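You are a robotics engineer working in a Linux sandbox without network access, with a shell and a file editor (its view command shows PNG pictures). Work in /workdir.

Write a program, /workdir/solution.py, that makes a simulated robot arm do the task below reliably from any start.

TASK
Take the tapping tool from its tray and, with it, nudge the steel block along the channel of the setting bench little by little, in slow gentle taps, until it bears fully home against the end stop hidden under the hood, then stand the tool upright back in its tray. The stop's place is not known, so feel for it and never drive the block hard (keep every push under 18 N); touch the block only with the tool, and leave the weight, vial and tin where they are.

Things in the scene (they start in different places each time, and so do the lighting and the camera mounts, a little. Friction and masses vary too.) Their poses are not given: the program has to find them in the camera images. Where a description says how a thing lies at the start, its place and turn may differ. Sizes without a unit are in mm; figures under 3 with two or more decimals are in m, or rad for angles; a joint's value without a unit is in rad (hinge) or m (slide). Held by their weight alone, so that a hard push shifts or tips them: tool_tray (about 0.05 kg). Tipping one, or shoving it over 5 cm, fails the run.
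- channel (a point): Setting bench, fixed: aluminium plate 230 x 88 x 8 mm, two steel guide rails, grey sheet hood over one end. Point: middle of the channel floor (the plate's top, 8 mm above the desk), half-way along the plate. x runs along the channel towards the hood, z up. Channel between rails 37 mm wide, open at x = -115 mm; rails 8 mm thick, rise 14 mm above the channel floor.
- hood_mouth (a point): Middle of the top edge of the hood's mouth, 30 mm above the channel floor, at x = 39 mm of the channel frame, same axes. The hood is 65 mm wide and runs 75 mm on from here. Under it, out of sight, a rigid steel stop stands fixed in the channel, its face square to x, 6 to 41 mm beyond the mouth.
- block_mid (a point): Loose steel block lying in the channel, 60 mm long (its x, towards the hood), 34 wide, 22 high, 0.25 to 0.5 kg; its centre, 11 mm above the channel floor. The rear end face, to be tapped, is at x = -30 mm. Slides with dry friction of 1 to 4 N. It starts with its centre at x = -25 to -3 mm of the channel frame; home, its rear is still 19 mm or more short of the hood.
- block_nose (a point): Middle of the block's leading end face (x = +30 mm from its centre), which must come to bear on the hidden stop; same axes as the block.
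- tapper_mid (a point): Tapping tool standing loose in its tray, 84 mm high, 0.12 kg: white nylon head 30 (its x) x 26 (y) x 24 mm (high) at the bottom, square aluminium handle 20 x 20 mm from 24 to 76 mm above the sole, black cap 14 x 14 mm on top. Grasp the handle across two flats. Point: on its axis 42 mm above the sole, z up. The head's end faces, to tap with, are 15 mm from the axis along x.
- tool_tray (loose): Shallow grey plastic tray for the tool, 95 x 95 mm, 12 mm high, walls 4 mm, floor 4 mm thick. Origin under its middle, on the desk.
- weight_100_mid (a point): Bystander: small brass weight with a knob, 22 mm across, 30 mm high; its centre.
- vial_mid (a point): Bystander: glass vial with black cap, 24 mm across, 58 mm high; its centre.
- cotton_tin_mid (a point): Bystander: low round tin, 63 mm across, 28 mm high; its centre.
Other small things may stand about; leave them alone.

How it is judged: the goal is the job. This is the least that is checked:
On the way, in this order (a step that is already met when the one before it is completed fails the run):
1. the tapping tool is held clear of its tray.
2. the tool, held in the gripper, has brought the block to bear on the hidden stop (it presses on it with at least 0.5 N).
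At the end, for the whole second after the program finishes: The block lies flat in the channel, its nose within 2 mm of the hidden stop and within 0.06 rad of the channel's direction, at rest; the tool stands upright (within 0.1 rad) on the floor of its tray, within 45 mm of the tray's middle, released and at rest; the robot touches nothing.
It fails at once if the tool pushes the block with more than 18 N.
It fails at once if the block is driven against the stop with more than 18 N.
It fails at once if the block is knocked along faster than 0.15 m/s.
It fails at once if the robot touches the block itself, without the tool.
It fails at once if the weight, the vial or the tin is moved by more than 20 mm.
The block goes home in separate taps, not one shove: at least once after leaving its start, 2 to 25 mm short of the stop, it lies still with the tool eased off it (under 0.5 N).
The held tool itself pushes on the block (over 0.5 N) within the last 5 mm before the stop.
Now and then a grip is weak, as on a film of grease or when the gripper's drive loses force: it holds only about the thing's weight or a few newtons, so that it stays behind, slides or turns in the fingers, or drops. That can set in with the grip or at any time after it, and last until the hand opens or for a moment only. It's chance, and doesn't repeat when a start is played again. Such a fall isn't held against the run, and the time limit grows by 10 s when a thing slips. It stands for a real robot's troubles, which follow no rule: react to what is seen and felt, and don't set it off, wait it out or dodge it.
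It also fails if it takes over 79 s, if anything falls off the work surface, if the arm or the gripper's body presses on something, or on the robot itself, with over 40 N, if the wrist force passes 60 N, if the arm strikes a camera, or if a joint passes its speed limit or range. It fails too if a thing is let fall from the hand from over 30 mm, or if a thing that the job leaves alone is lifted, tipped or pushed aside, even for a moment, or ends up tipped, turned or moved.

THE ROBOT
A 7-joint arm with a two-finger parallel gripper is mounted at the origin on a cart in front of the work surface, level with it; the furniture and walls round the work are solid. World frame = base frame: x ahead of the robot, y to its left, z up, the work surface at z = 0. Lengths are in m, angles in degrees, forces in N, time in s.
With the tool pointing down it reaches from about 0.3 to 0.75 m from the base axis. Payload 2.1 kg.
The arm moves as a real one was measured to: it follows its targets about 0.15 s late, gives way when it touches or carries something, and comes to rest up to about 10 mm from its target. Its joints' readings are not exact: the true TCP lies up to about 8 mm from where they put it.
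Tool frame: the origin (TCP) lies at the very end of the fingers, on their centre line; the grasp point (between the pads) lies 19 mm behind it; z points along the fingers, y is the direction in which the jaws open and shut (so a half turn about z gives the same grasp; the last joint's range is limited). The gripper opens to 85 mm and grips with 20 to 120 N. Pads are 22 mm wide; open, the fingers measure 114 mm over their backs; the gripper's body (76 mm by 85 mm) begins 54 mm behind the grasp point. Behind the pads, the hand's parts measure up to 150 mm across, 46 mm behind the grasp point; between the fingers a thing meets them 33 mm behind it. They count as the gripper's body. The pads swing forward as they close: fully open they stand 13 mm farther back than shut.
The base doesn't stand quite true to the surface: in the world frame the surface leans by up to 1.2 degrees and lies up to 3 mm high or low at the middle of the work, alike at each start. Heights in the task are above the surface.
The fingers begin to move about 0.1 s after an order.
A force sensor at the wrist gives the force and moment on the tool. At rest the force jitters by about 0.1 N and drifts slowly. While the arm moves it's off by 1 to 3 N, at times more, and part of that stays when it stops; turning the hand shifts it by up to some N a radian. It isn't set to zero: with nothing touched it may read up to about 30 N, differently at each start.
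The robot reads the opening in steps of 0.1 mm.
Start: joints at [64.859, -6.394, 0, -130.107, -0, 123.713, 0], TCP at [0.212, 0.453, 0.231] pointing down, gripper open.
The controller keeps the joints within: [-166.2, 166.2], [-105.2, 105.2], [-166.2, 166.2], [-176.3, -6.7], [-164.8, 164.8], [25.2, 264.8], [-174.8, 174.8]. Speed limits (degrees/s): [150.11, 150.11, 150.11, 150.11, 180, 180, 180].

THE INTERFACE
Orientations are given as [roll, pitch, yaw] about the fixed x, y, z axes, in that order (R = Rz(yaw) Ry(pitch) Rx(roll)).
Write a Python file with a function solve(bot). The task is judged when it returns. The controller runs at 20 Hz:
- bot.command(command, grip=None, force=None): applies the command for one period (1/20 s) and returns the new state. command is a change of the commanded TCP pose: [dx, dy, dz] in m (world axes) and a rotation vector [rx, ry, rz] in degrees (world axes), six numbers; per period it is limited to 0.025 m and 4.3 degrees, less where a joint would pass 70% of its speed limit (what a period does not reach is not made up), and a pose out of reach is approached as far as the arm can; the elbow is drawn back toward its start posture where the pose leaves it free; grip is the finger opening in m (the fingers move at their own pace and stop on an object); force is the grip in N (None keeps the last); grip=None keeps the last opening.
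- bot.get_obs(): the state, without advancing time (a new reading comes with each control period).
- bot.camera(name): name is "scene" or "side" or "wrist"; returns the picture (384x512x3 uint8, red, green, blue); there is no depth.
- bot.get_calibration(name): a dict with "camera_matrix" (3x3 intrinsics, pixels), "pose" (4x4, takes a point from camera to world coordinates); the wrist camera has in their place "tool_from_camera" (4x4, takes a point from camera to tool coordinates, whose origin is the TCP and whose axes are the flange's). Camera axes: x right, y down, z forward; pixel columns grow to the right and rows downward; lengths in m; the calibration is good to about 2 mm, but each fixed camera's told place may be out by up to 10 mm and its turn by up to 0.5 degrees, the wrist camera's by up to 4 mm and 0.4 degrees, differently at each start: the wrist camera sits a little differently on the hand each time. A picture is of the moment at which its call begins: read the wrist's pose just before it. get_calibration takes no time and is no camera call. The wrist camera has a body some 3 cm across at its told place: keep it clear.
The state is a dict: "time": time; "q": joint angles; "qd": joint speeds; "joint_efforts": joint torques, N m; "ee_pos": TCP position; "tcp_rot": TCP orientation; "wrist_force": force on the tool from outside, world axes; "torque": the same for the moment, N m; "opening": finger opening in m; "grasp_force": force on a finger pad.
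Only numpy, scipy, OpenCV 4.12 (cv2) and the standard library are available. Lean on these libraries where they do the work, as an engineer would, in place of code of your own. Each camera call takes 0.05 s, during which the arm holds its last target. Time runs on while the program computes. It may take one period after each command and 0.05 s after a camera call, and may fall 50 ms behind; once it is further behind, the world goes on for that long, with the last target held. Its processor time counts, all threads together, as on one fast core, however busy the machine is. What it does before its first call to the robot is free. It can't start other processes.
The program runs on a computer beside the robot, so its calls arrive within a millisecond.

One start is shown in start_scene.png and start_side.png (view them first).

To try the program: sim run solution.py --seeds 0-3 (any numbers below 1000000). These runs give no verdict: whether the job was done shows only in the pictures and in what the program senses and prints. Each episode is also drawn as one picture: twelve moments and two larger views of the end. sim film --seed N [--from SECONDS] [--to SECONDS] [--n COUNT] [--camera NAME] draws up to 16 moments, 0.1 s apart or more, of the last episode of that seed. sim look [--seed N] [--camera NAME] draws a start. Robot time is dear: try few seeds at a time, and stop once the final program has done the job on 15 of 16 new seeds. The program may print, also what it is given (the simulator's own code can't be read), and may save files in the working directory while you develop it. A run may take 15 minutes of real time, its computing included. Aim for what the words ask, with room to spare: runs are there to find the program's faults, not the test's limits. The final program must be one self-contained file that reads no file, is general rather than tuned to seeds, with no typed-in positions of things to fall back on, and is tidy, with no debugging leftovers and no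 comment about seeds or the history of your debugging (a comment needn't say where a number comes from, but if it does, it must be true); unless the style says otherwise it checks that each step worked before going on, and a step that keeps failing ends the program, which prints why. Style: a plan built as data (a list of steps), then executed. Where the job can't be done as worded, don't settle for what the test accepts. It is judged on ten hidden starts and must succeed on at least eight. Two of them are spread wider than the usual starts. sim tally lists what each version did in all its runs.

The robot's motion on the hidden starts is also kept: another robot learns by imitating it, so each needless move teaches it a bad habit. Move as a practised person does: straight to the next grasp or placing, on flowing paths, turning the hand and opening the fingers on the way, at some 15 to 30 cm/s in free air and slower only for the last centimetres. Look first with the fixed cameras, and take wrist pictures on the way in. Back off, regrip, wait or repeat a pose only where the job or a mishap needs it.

View /workdir/start_scene.png

View /workdir/start_side.png

```bash
cd /workdir; ls -la; sim --help; sim run --help; sim look --help; nproc; python3 -c "import cv2,scipy,numpy;print(cv2.__version__,scipy.__version__,numpy.__version__)"
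```

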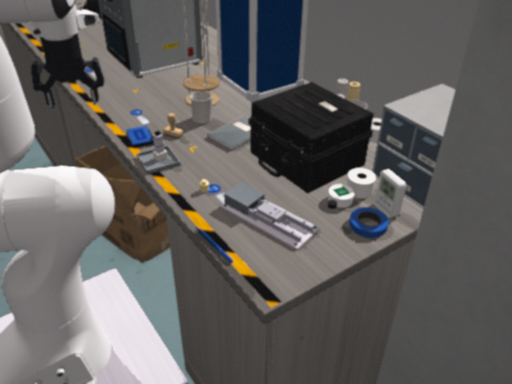

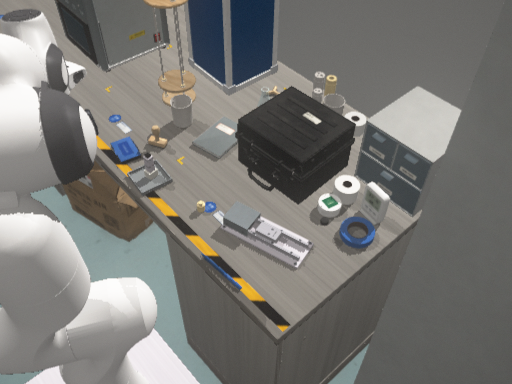

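```text
total 552
drwxr-xr-x  3 agent agent   4096 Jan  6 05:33 .
drwxr-xr-x 23 root  root    4096 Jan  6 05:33 ..
drwxr-xr-x  2 agent agent   4096 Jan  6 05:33 pics
-rw-r--r--  1 agent agent 271482 Jan  1  1970 start_scene.png
-rw-r--r--  1 agent agent 276544 Jan  1  1970 start_side.png
usage: sim [-h] {run,look,film,tally} ...

positional arguments:
  {run,look,film,tally}

options:
  -h, --help            show this help message and exit
usage: sim run [-h] [--seeds SEEDS] [--film] program

positional arguments:
  program

options:
  -h, --help     show this help message and exit
  --seeds SEEDS
  --film
usage: sim look [-h] [--seed SEED] [--camera CAMERA]

options:
  -h, --help       show this help message and exit
  --seed SEED
  --camera CAMERA
4
4.12.0 1.16.1 2.3.5
```

```bash
cd /workdir; for s in 0 1 2; do sim look --seed $s; done; sim look --seed 0 --camera wrist; ls pics; sim film --help; sim tally
```

```text
picture: /workdir/pics/look_1.png
picture: /workdir/pics/look_2.png
picture: /workdir/pics/look_3.png
picture: /workdir/pics/look_4.png
look_1.png
look_2.png
look_3.png
look_4.png
usage: sim film [-h] [--seed SEED] [--from START] [--to STOP] [--n N]
                [--camera CAMERA]

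options:
  -h, --help       show this help message and exit
  --seed SEED
  --from START
  --to STOP
  --n N
  --camera CAMERA
no runs yet
```

View /workdir/pics/look_1.png

View /workdir/pics/look_2.png

View /workdir/pics/look_3.png

View /workdir/pics/look_4.png

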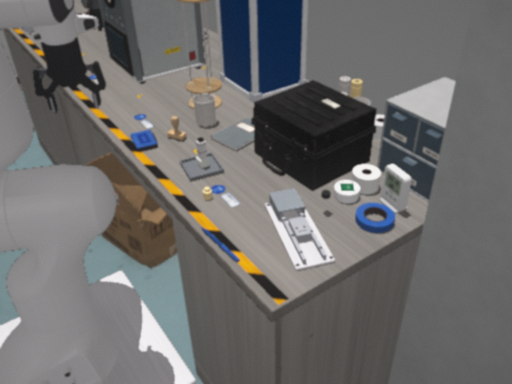

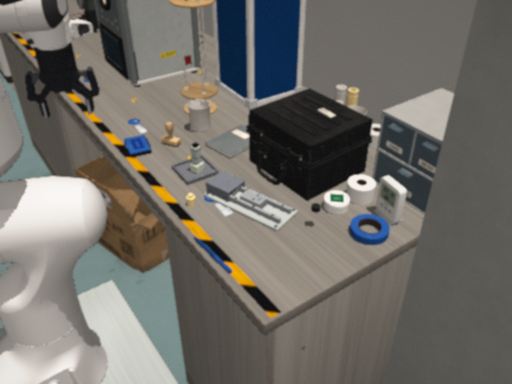

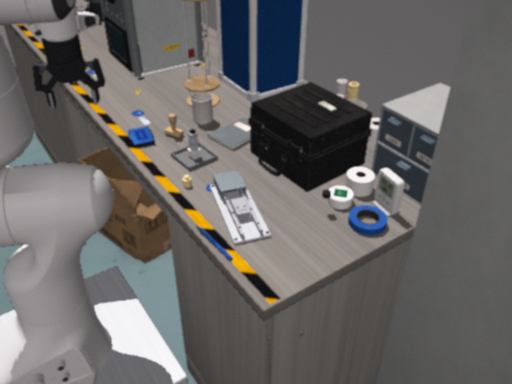

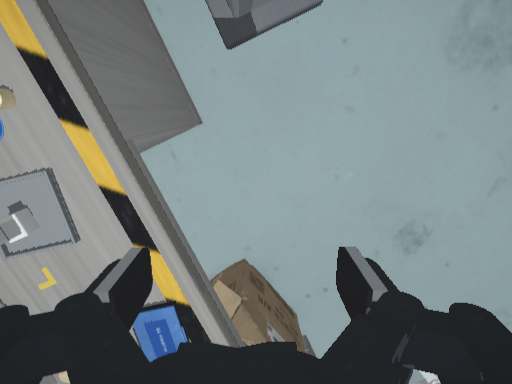

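```bash
cd /workdir; mkdir -p dev data; cat > dev/cap.py <<'E'
import numpy as np, pickle, time, os
def solve(bot):
    d={'obs':bot.get_obs()}
    for n in ('scene','side','wrist'):
        d[n]=bot.camera(n); d[n+'_cal']=bot.get_calibration(n)
    k=len([f for f in os.listdir('/workdir/data') if f.startswith('cap')])
    pickle.dump(d,open('/workdir/data/cap_%d.pkl'%time.time_ns(),'wb'))
    np.set_printoptions(precision=4,suppress=True)
    if k<1:
        print(d['obs']); 
        for n in ('scene','side','wrist'): print(d[n+'_cal'])
E
time sim run dev/cap.py --seeds 0-11; ls data pics
```

```text
seed 0: ran (1.45 s)
  peaks (forces smoothed over 0.04 s; joint_speed as a share of its limit): {'wrist_N': 0.05, 'joint_speed': 0.0}
seed 1: ran (1.45 s)
  peaks (forces smoothed over 0.04 s; joint_speed as a share of its limit): {'wrist_N': 0.05, 'joint_speed': 0.0}
  printed:
    {'time': 0.0, 'q': array([  64.8591,   -6.433 ,    0.0003, -130.1588,    0.0005,  123.7075,
             -0.0007]), 'qd': array([-0.0803, -0.0092,  0.0938,  0.0986,  0.0594,  0.0622,  0.0665]), 'joint_efforts': array([ -0.2554, -26.9114,  -0.3427,  22.8697,   0.6702,   2.4138,
            -0.0119]), 'ee_pos': array([0.2123, 0.4523, 0.2312]), 'tcp_rot': array([-179.9996,    0.0182,   64.8599]), 'wrist_force': array([ 1.1131, -6.9168, -3.1608]), 'torque': array([-0.073 ,  0.0198, -0.0866]), 'grasp_force': 0.0, 'opening': 0.085386}
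    {'camera_matrix': array([[501.039 ,   0.    , 256.6965],
           [  0.    , 501.039 , 179.6699],
           [  0.    ,   0.    ,   1.    ]]), 'pose': array([[ 0.8181, -0.3361,  0.4666, -0.0175],
           [-0.5749, -0.4592,  0.6773, -0.6253],
           [-0.0134, -0.8223, -0.5689,  0.7564],
           [ 0.    ,  0.    ,  0.    ,  1.    ]])}
    {'camera_matrix': array([[511.479 ,   0.    , 256.6631],
           [  0.    , 511.479 , 190.1482],
           [  0.    ,   0.    ,   1.    ]]), 'pose': array([[ 0.746 , -0.5175,  0.4192, -0.026 ],
           [-0.6657, -0.5622,  0.4907, -0.4741],
           [-0.0182, -0.6451, -0.7639,  1.0515],
           [ 0.    ,  0.    ,  0.    ,  1.    ]])}
    {'camera_matrix': array([[309.3447,   0.    , 254.4605],
           [  0.    , 309.3447, 192.0937],
           [  0.    ,   0.    ,   1.    ]]), 'tool_from_camera': array([[-0.0014,  0.9626,  0.2708, -0.0689],
           [-1.    , -0.0011, -0.001 , -0.0063],
           [-0.0007, -0.2708,  0.9626, -0.1435],
           [ 0.    ,  0.    ,  0.    ,  1.    ]])}
seed 2: ran (1.45 s)
  peaks (forces smoothed over 0.04 s; joint_speed as a share of its limit): {'wrist_N': 0.05, 'joint_speed': 0.0}
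seed 3: ran (1.45 s)
  peaks (forces smoothed over 0.04 s; joint_speed as a share of its limit): {'wrist_N': 0.05, 'joint_speed': 0.0}
seed 4: ran (1.45 s)
  peaks (forces smoothed over 0.04 s; joint_speed as a share of its limit): {'wrist_N': 0.05, 'joint_speed': 0.0}
seed 5: ran (1.45 s)
  peaks (forces smoothed over 0.04 s; joint_speed as a share of its limit): {'wrist_N': 0.05, 'joint_speed': 0.0}
seed 6: ran (1.45 s)
  peaks (forces smoothed over 0.04 s; joint_speed as a share of its limit): {'wrist_N': 0.05, 'joint_speed': 0.0}
seed 7: ran (1.45 s)
  peaks (forces smoothed over 0.04 s; joint_speed as a share of its limit): {'wrist_N': 0.05, 'joint_speed': 0.0}
seed 8: ran (1.45 s)
  peaks (forces smoothed over 0.04 s; joint_speed as a share of its limit): {'wrist_N': 0.05, 'joint_speed': 0.0}
seed 9: ran (1.45 s)
  peaks (forces smoothed over 0.04 s; joint_speed as a share of its limit): {'wrist_N': 0.05, 'joint_speed': 0.0}
seed 10: ran (1.45 s)
  peaks (forces smoothed over 0.04 s; joint_speed as a share of its limit): {'wrist_N': 0.05, 'joint_speed': 0.0}
seed 11: ran (1.45 s)
  peaks (forces smoothed over 0.04 s; joint_speed as a share of its limit): {'wrist_N': 0.05, 'joint_speed': 0.0}
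12 run
data:
cap_1799213652794026153.pkl
cap_1799213652940054778.pkl
cap_1799213653031712978.pkl
cap_1799213655052634677.pkl
cap_1799213659802826272.pkl
cap_1799213660028840899.pkl
cap_1799213660204625014.pkl
cap_1799213662908918182.pkl
cap_1799213666828143818.pkl
cap_1799213666874045697.pkl
cap_1799213667158300810.pkl
cap_1799213668973963539.pkl

pics:
look_1.png
look_2.png
look_3.png
look_4.png

real	0m20.614s
user	0m0.030s
sys	0m0.012s
```

```bash
cd /workdir; cat > dev/ortho.py <<'E'
import numpy as np, pickle, glob, cv2
def ortho(img,cal,z=0.008,x0=0.25,x1=0.8,y0=-0.4,y1=0.45,res=0.001):
    xs=np.arange(x1,x0,-res); ys=np.arange(y1,y0,-res)
    X,Y=np.meshgrid(xs,ys,indexing='ij')
    P=np.stack([X,Y,np.full_like(X,z)],-1)
    T=np.linalg.inv(cal['pose']); C=P@T[:3,:3].T+T[:3,3]; U=C@np.array(cal['camera_matrix']).T
    return cv2.remap(img,(U[...,0]/U[...,2]).astype('f'),(U[...,1]/U[...,2]).astype('f'),cv2.INTER_CUBIC)
if __name__=='__main__':
    fs=sorted(glob.glob('data/cap*'))
    for n in ('side','scene'):
        o=[ortho(d[n],d[n+'_cal'],res=0.0015) for d in (pickle.load(open(f,'rb')) for f in fs)]
        cv2.imwrite('pics/o_%s.png'%n,np.vstack([np.hstack(o[i:i+3]) for i in range(0,12,3)])[...,::-1])
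E
python3 dev/ortho.py
```

View /workdir/pics/o_side.png

View /workdir/pics/o_scene.png

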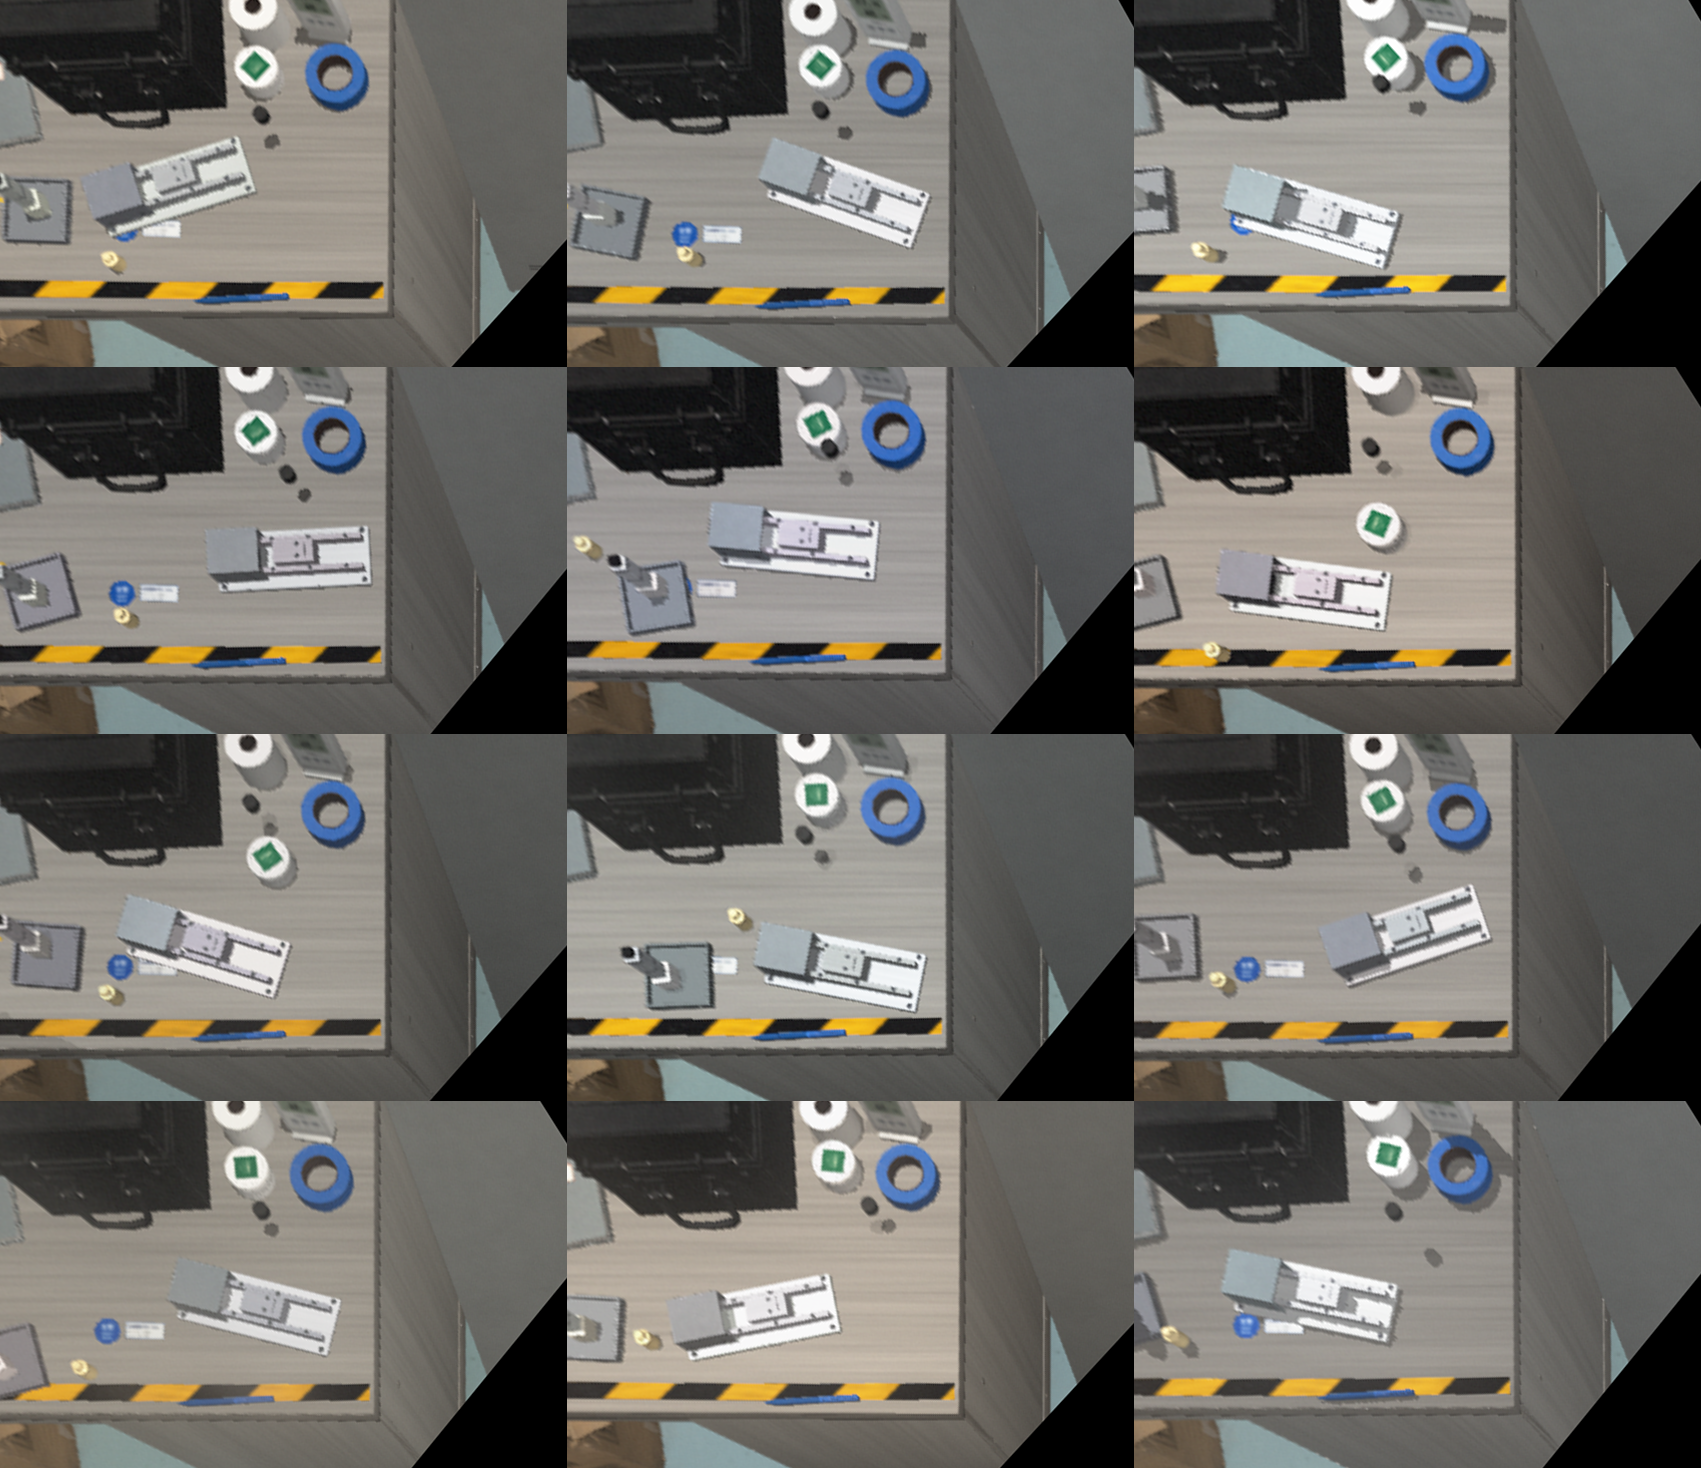

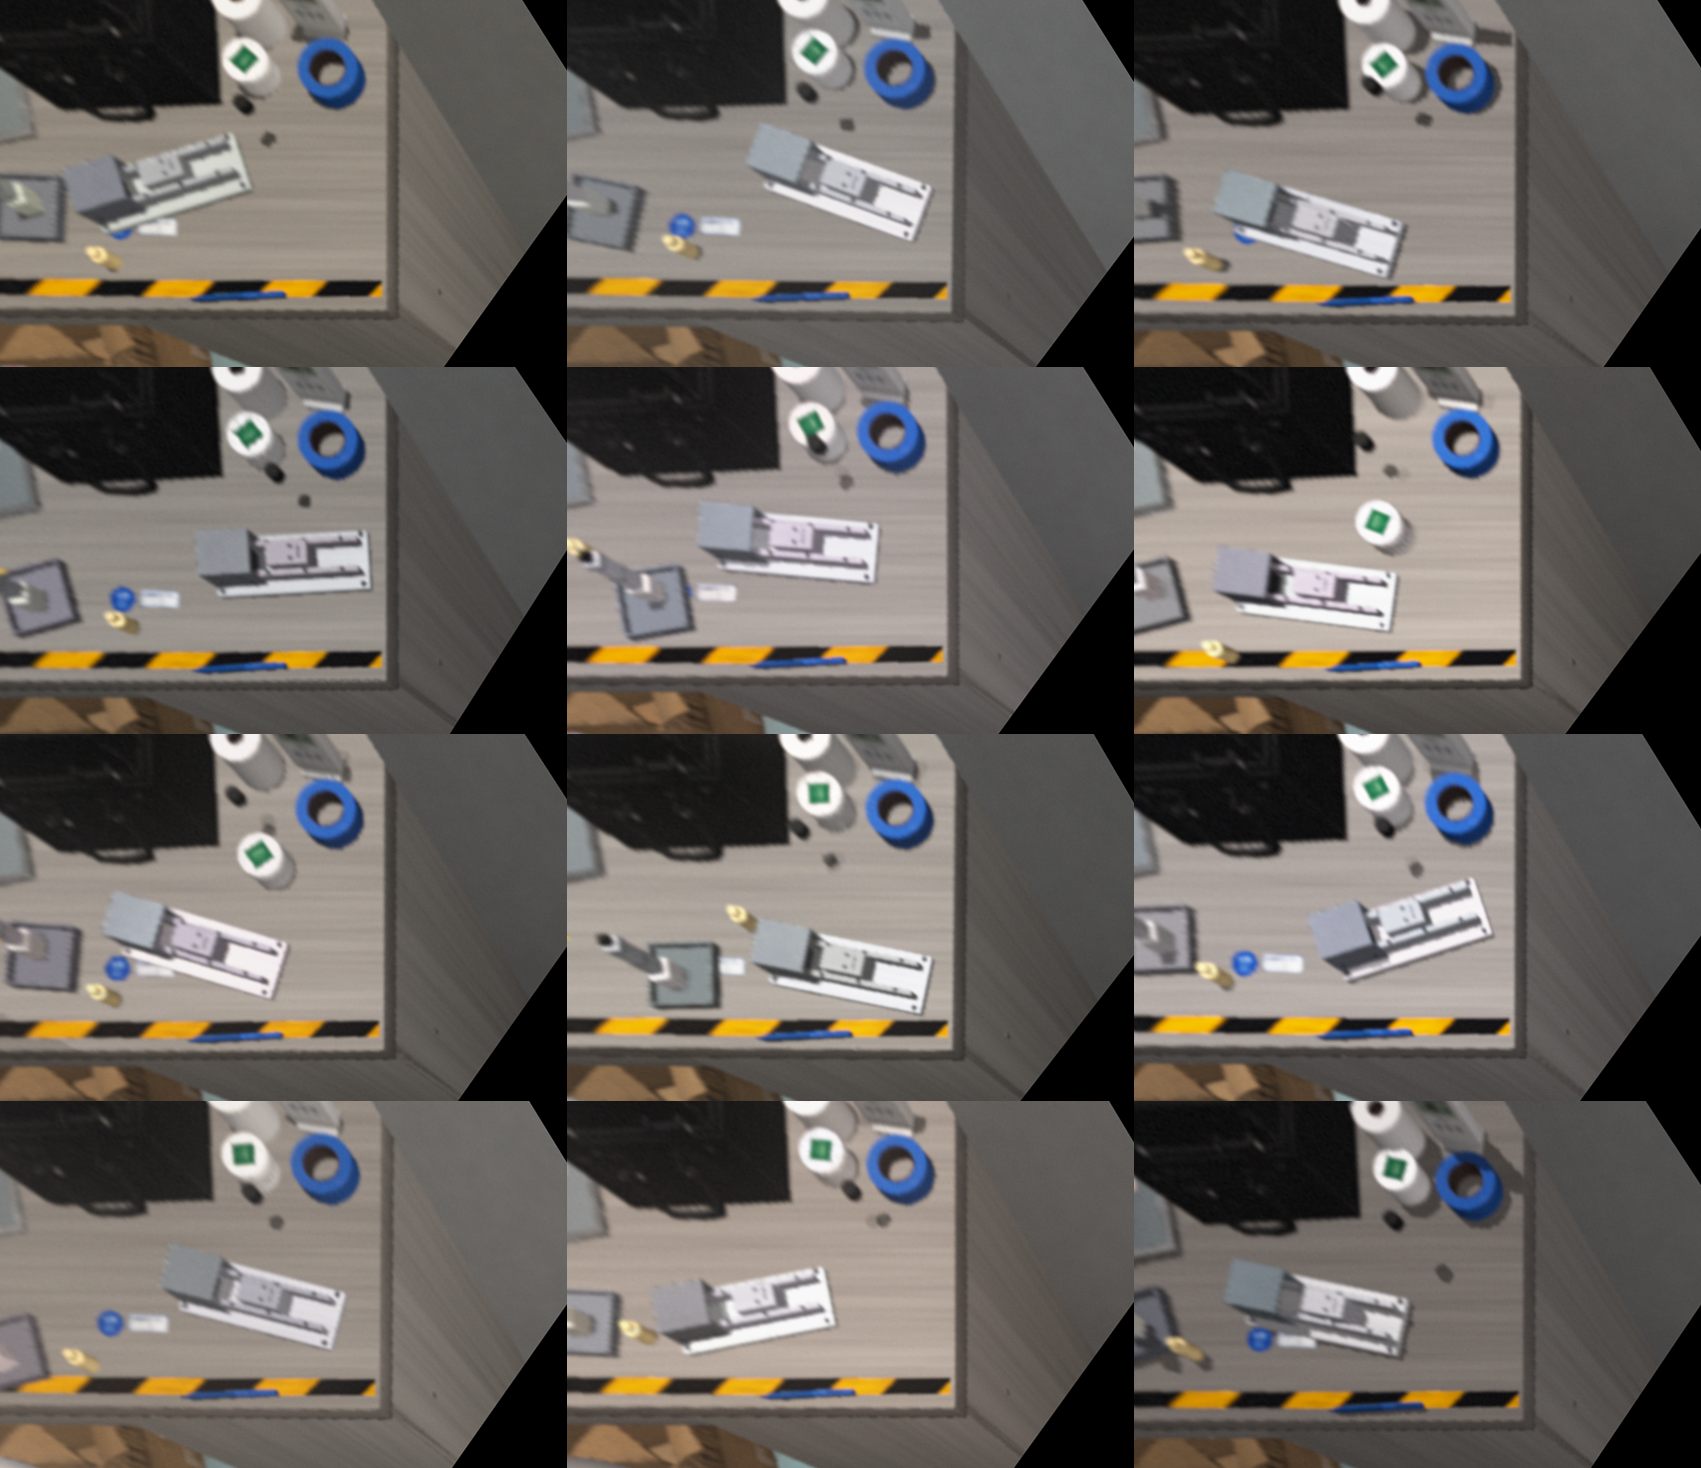

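```bash
cd /workdir; cat > dev/o2.py <<'E'
import sys; sys.path.insert(0,'dev')
from ortho import *
fs=sorted(glob.glob('data/cap*'))
ds=[pickle.load(open(f,'rb')) for f in fs]
o=[cv2.resize(d['side'][110:230,110:260],None,fx=3,fy=3,interpolation=cv2.INTER_CUBIC) for d in ds]
cv2.imwrite('pics/t.png',np.vstack([np.hstack(o[i:i+4]) for i in range(0,12,4)])[...,::-1])
o=[d['wrist'] for d in ds]
cv2.imwrite('pics/w.png',np.vstack([np.hstack(o[i:i+4]) for i in range(0,12,4)])[...,::-1])
np.set_printoptions(precision=4,suppress=True,linewidth=200)
for d in ds: print(d['wrist_cal']['tool_from_camera'][:3,3],d['wrist_cal']['tool_from_camera'][:3,2],d['wrist_cal']['camera_matrix'].ravel()[[0,2,5]],d['side_cal']['pose'][:3,3],d['obs']['wrist_force'])
E
python3 dev/o2.py
```

View /workdir/pics/t.png

View /workdir/pics/w.png

```text
[-0.0689 -0.0063 -0.1435] [ 0.2708 -0.001   0.9626] [309.3447 254.4605 192.0937] [-0.026  -0.4741  1.0515] [ 1.1131 -6.9168 -3.1608]
[-0.0689 -0.0063 -0.1435] [ 0.2708 -0.001   0.9626] [309.3447 254.4605 192.0937] [-0.0438 -0.4784  1.0279] [  3.7639   7.3184 -12.2638]
[-0.0689 -0.0063 -0.1435] [ 0.2708 -0.001   0.9626] [309.3447 254.4605 192.0937] [-0.0199 -0.4766  1.0473] [ -0.2807  -2.6851 -10.5084]
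[-0.0689 -0.0063 -0.1435] [ 0.2708 -0.001   0.9626] [309.3447 254.4605 192.0937] [-0.0442 -0.4773  1.0448] [ 3.4361 -0.0467  0.2566]
[-0.0689 -0.0063 -0.1435] [ 0.2708 -0.001   0.9626] [309.3447 254.4605 192.0937] [-0.0425 -0.48    1.0552] [-3.855   9.7123  1.0881]
[-0.0689 -0.0063 -0.1435] [ 0.2708 -0.001   0.9626] [309.3447 254.4605 192.0937] [-0.0173 -0.4846  1.0395] [ 1.7097 -8.6207 -1.6729]
[-0.0689 -0.0063 -0.1435] [ 0.2708 -0.001   0.9626] [309.3447 254.4605 192.0937] [-0.0372 -0.4742  1.0523] [-8.5143 -0.6822 -2.5927]
[-0.0689 -0.0063 -0.1435] [ 0.2708 -0.001   0.9626] [309.3447 254.4605 192.0937] [-0.043  -0.4952  1.0244] [ 2.0359 -6.8261  0.7659]
[-0.0689 -0.0063 -0.1435] [ 0.2708 -0.001   0.9626] [309.3447 254.4605 192.0937] [-0.0258 -0.4969  1.0332] [-3.8136 -2.5538 -5.4732]
[-0.0689 -0.0063 -0.1435] [ 0.2708 -0.001   0.9626] [309.3447 254.4605 192.0937] [-0.0295 -0.4547  1.0306] [ 2.4178 12.6441  7.3686]
[-0.0689 -0.0063 -0.1435] [ 0.2708 -0.001   0.9626] [309.3447 254.4605 192.0937] [-0.0163 -0.4727  1.0476] [-0.1305  0.4029  6.1461]
[-0.0689 -0.0063 -0.1435] [ 0.2708 -0.001   0.9626] [309.3447 254.4605 192.0937] [-0.0371 -0.4816  1.0372] [-5.6989  3.6206 -4.3302]
```

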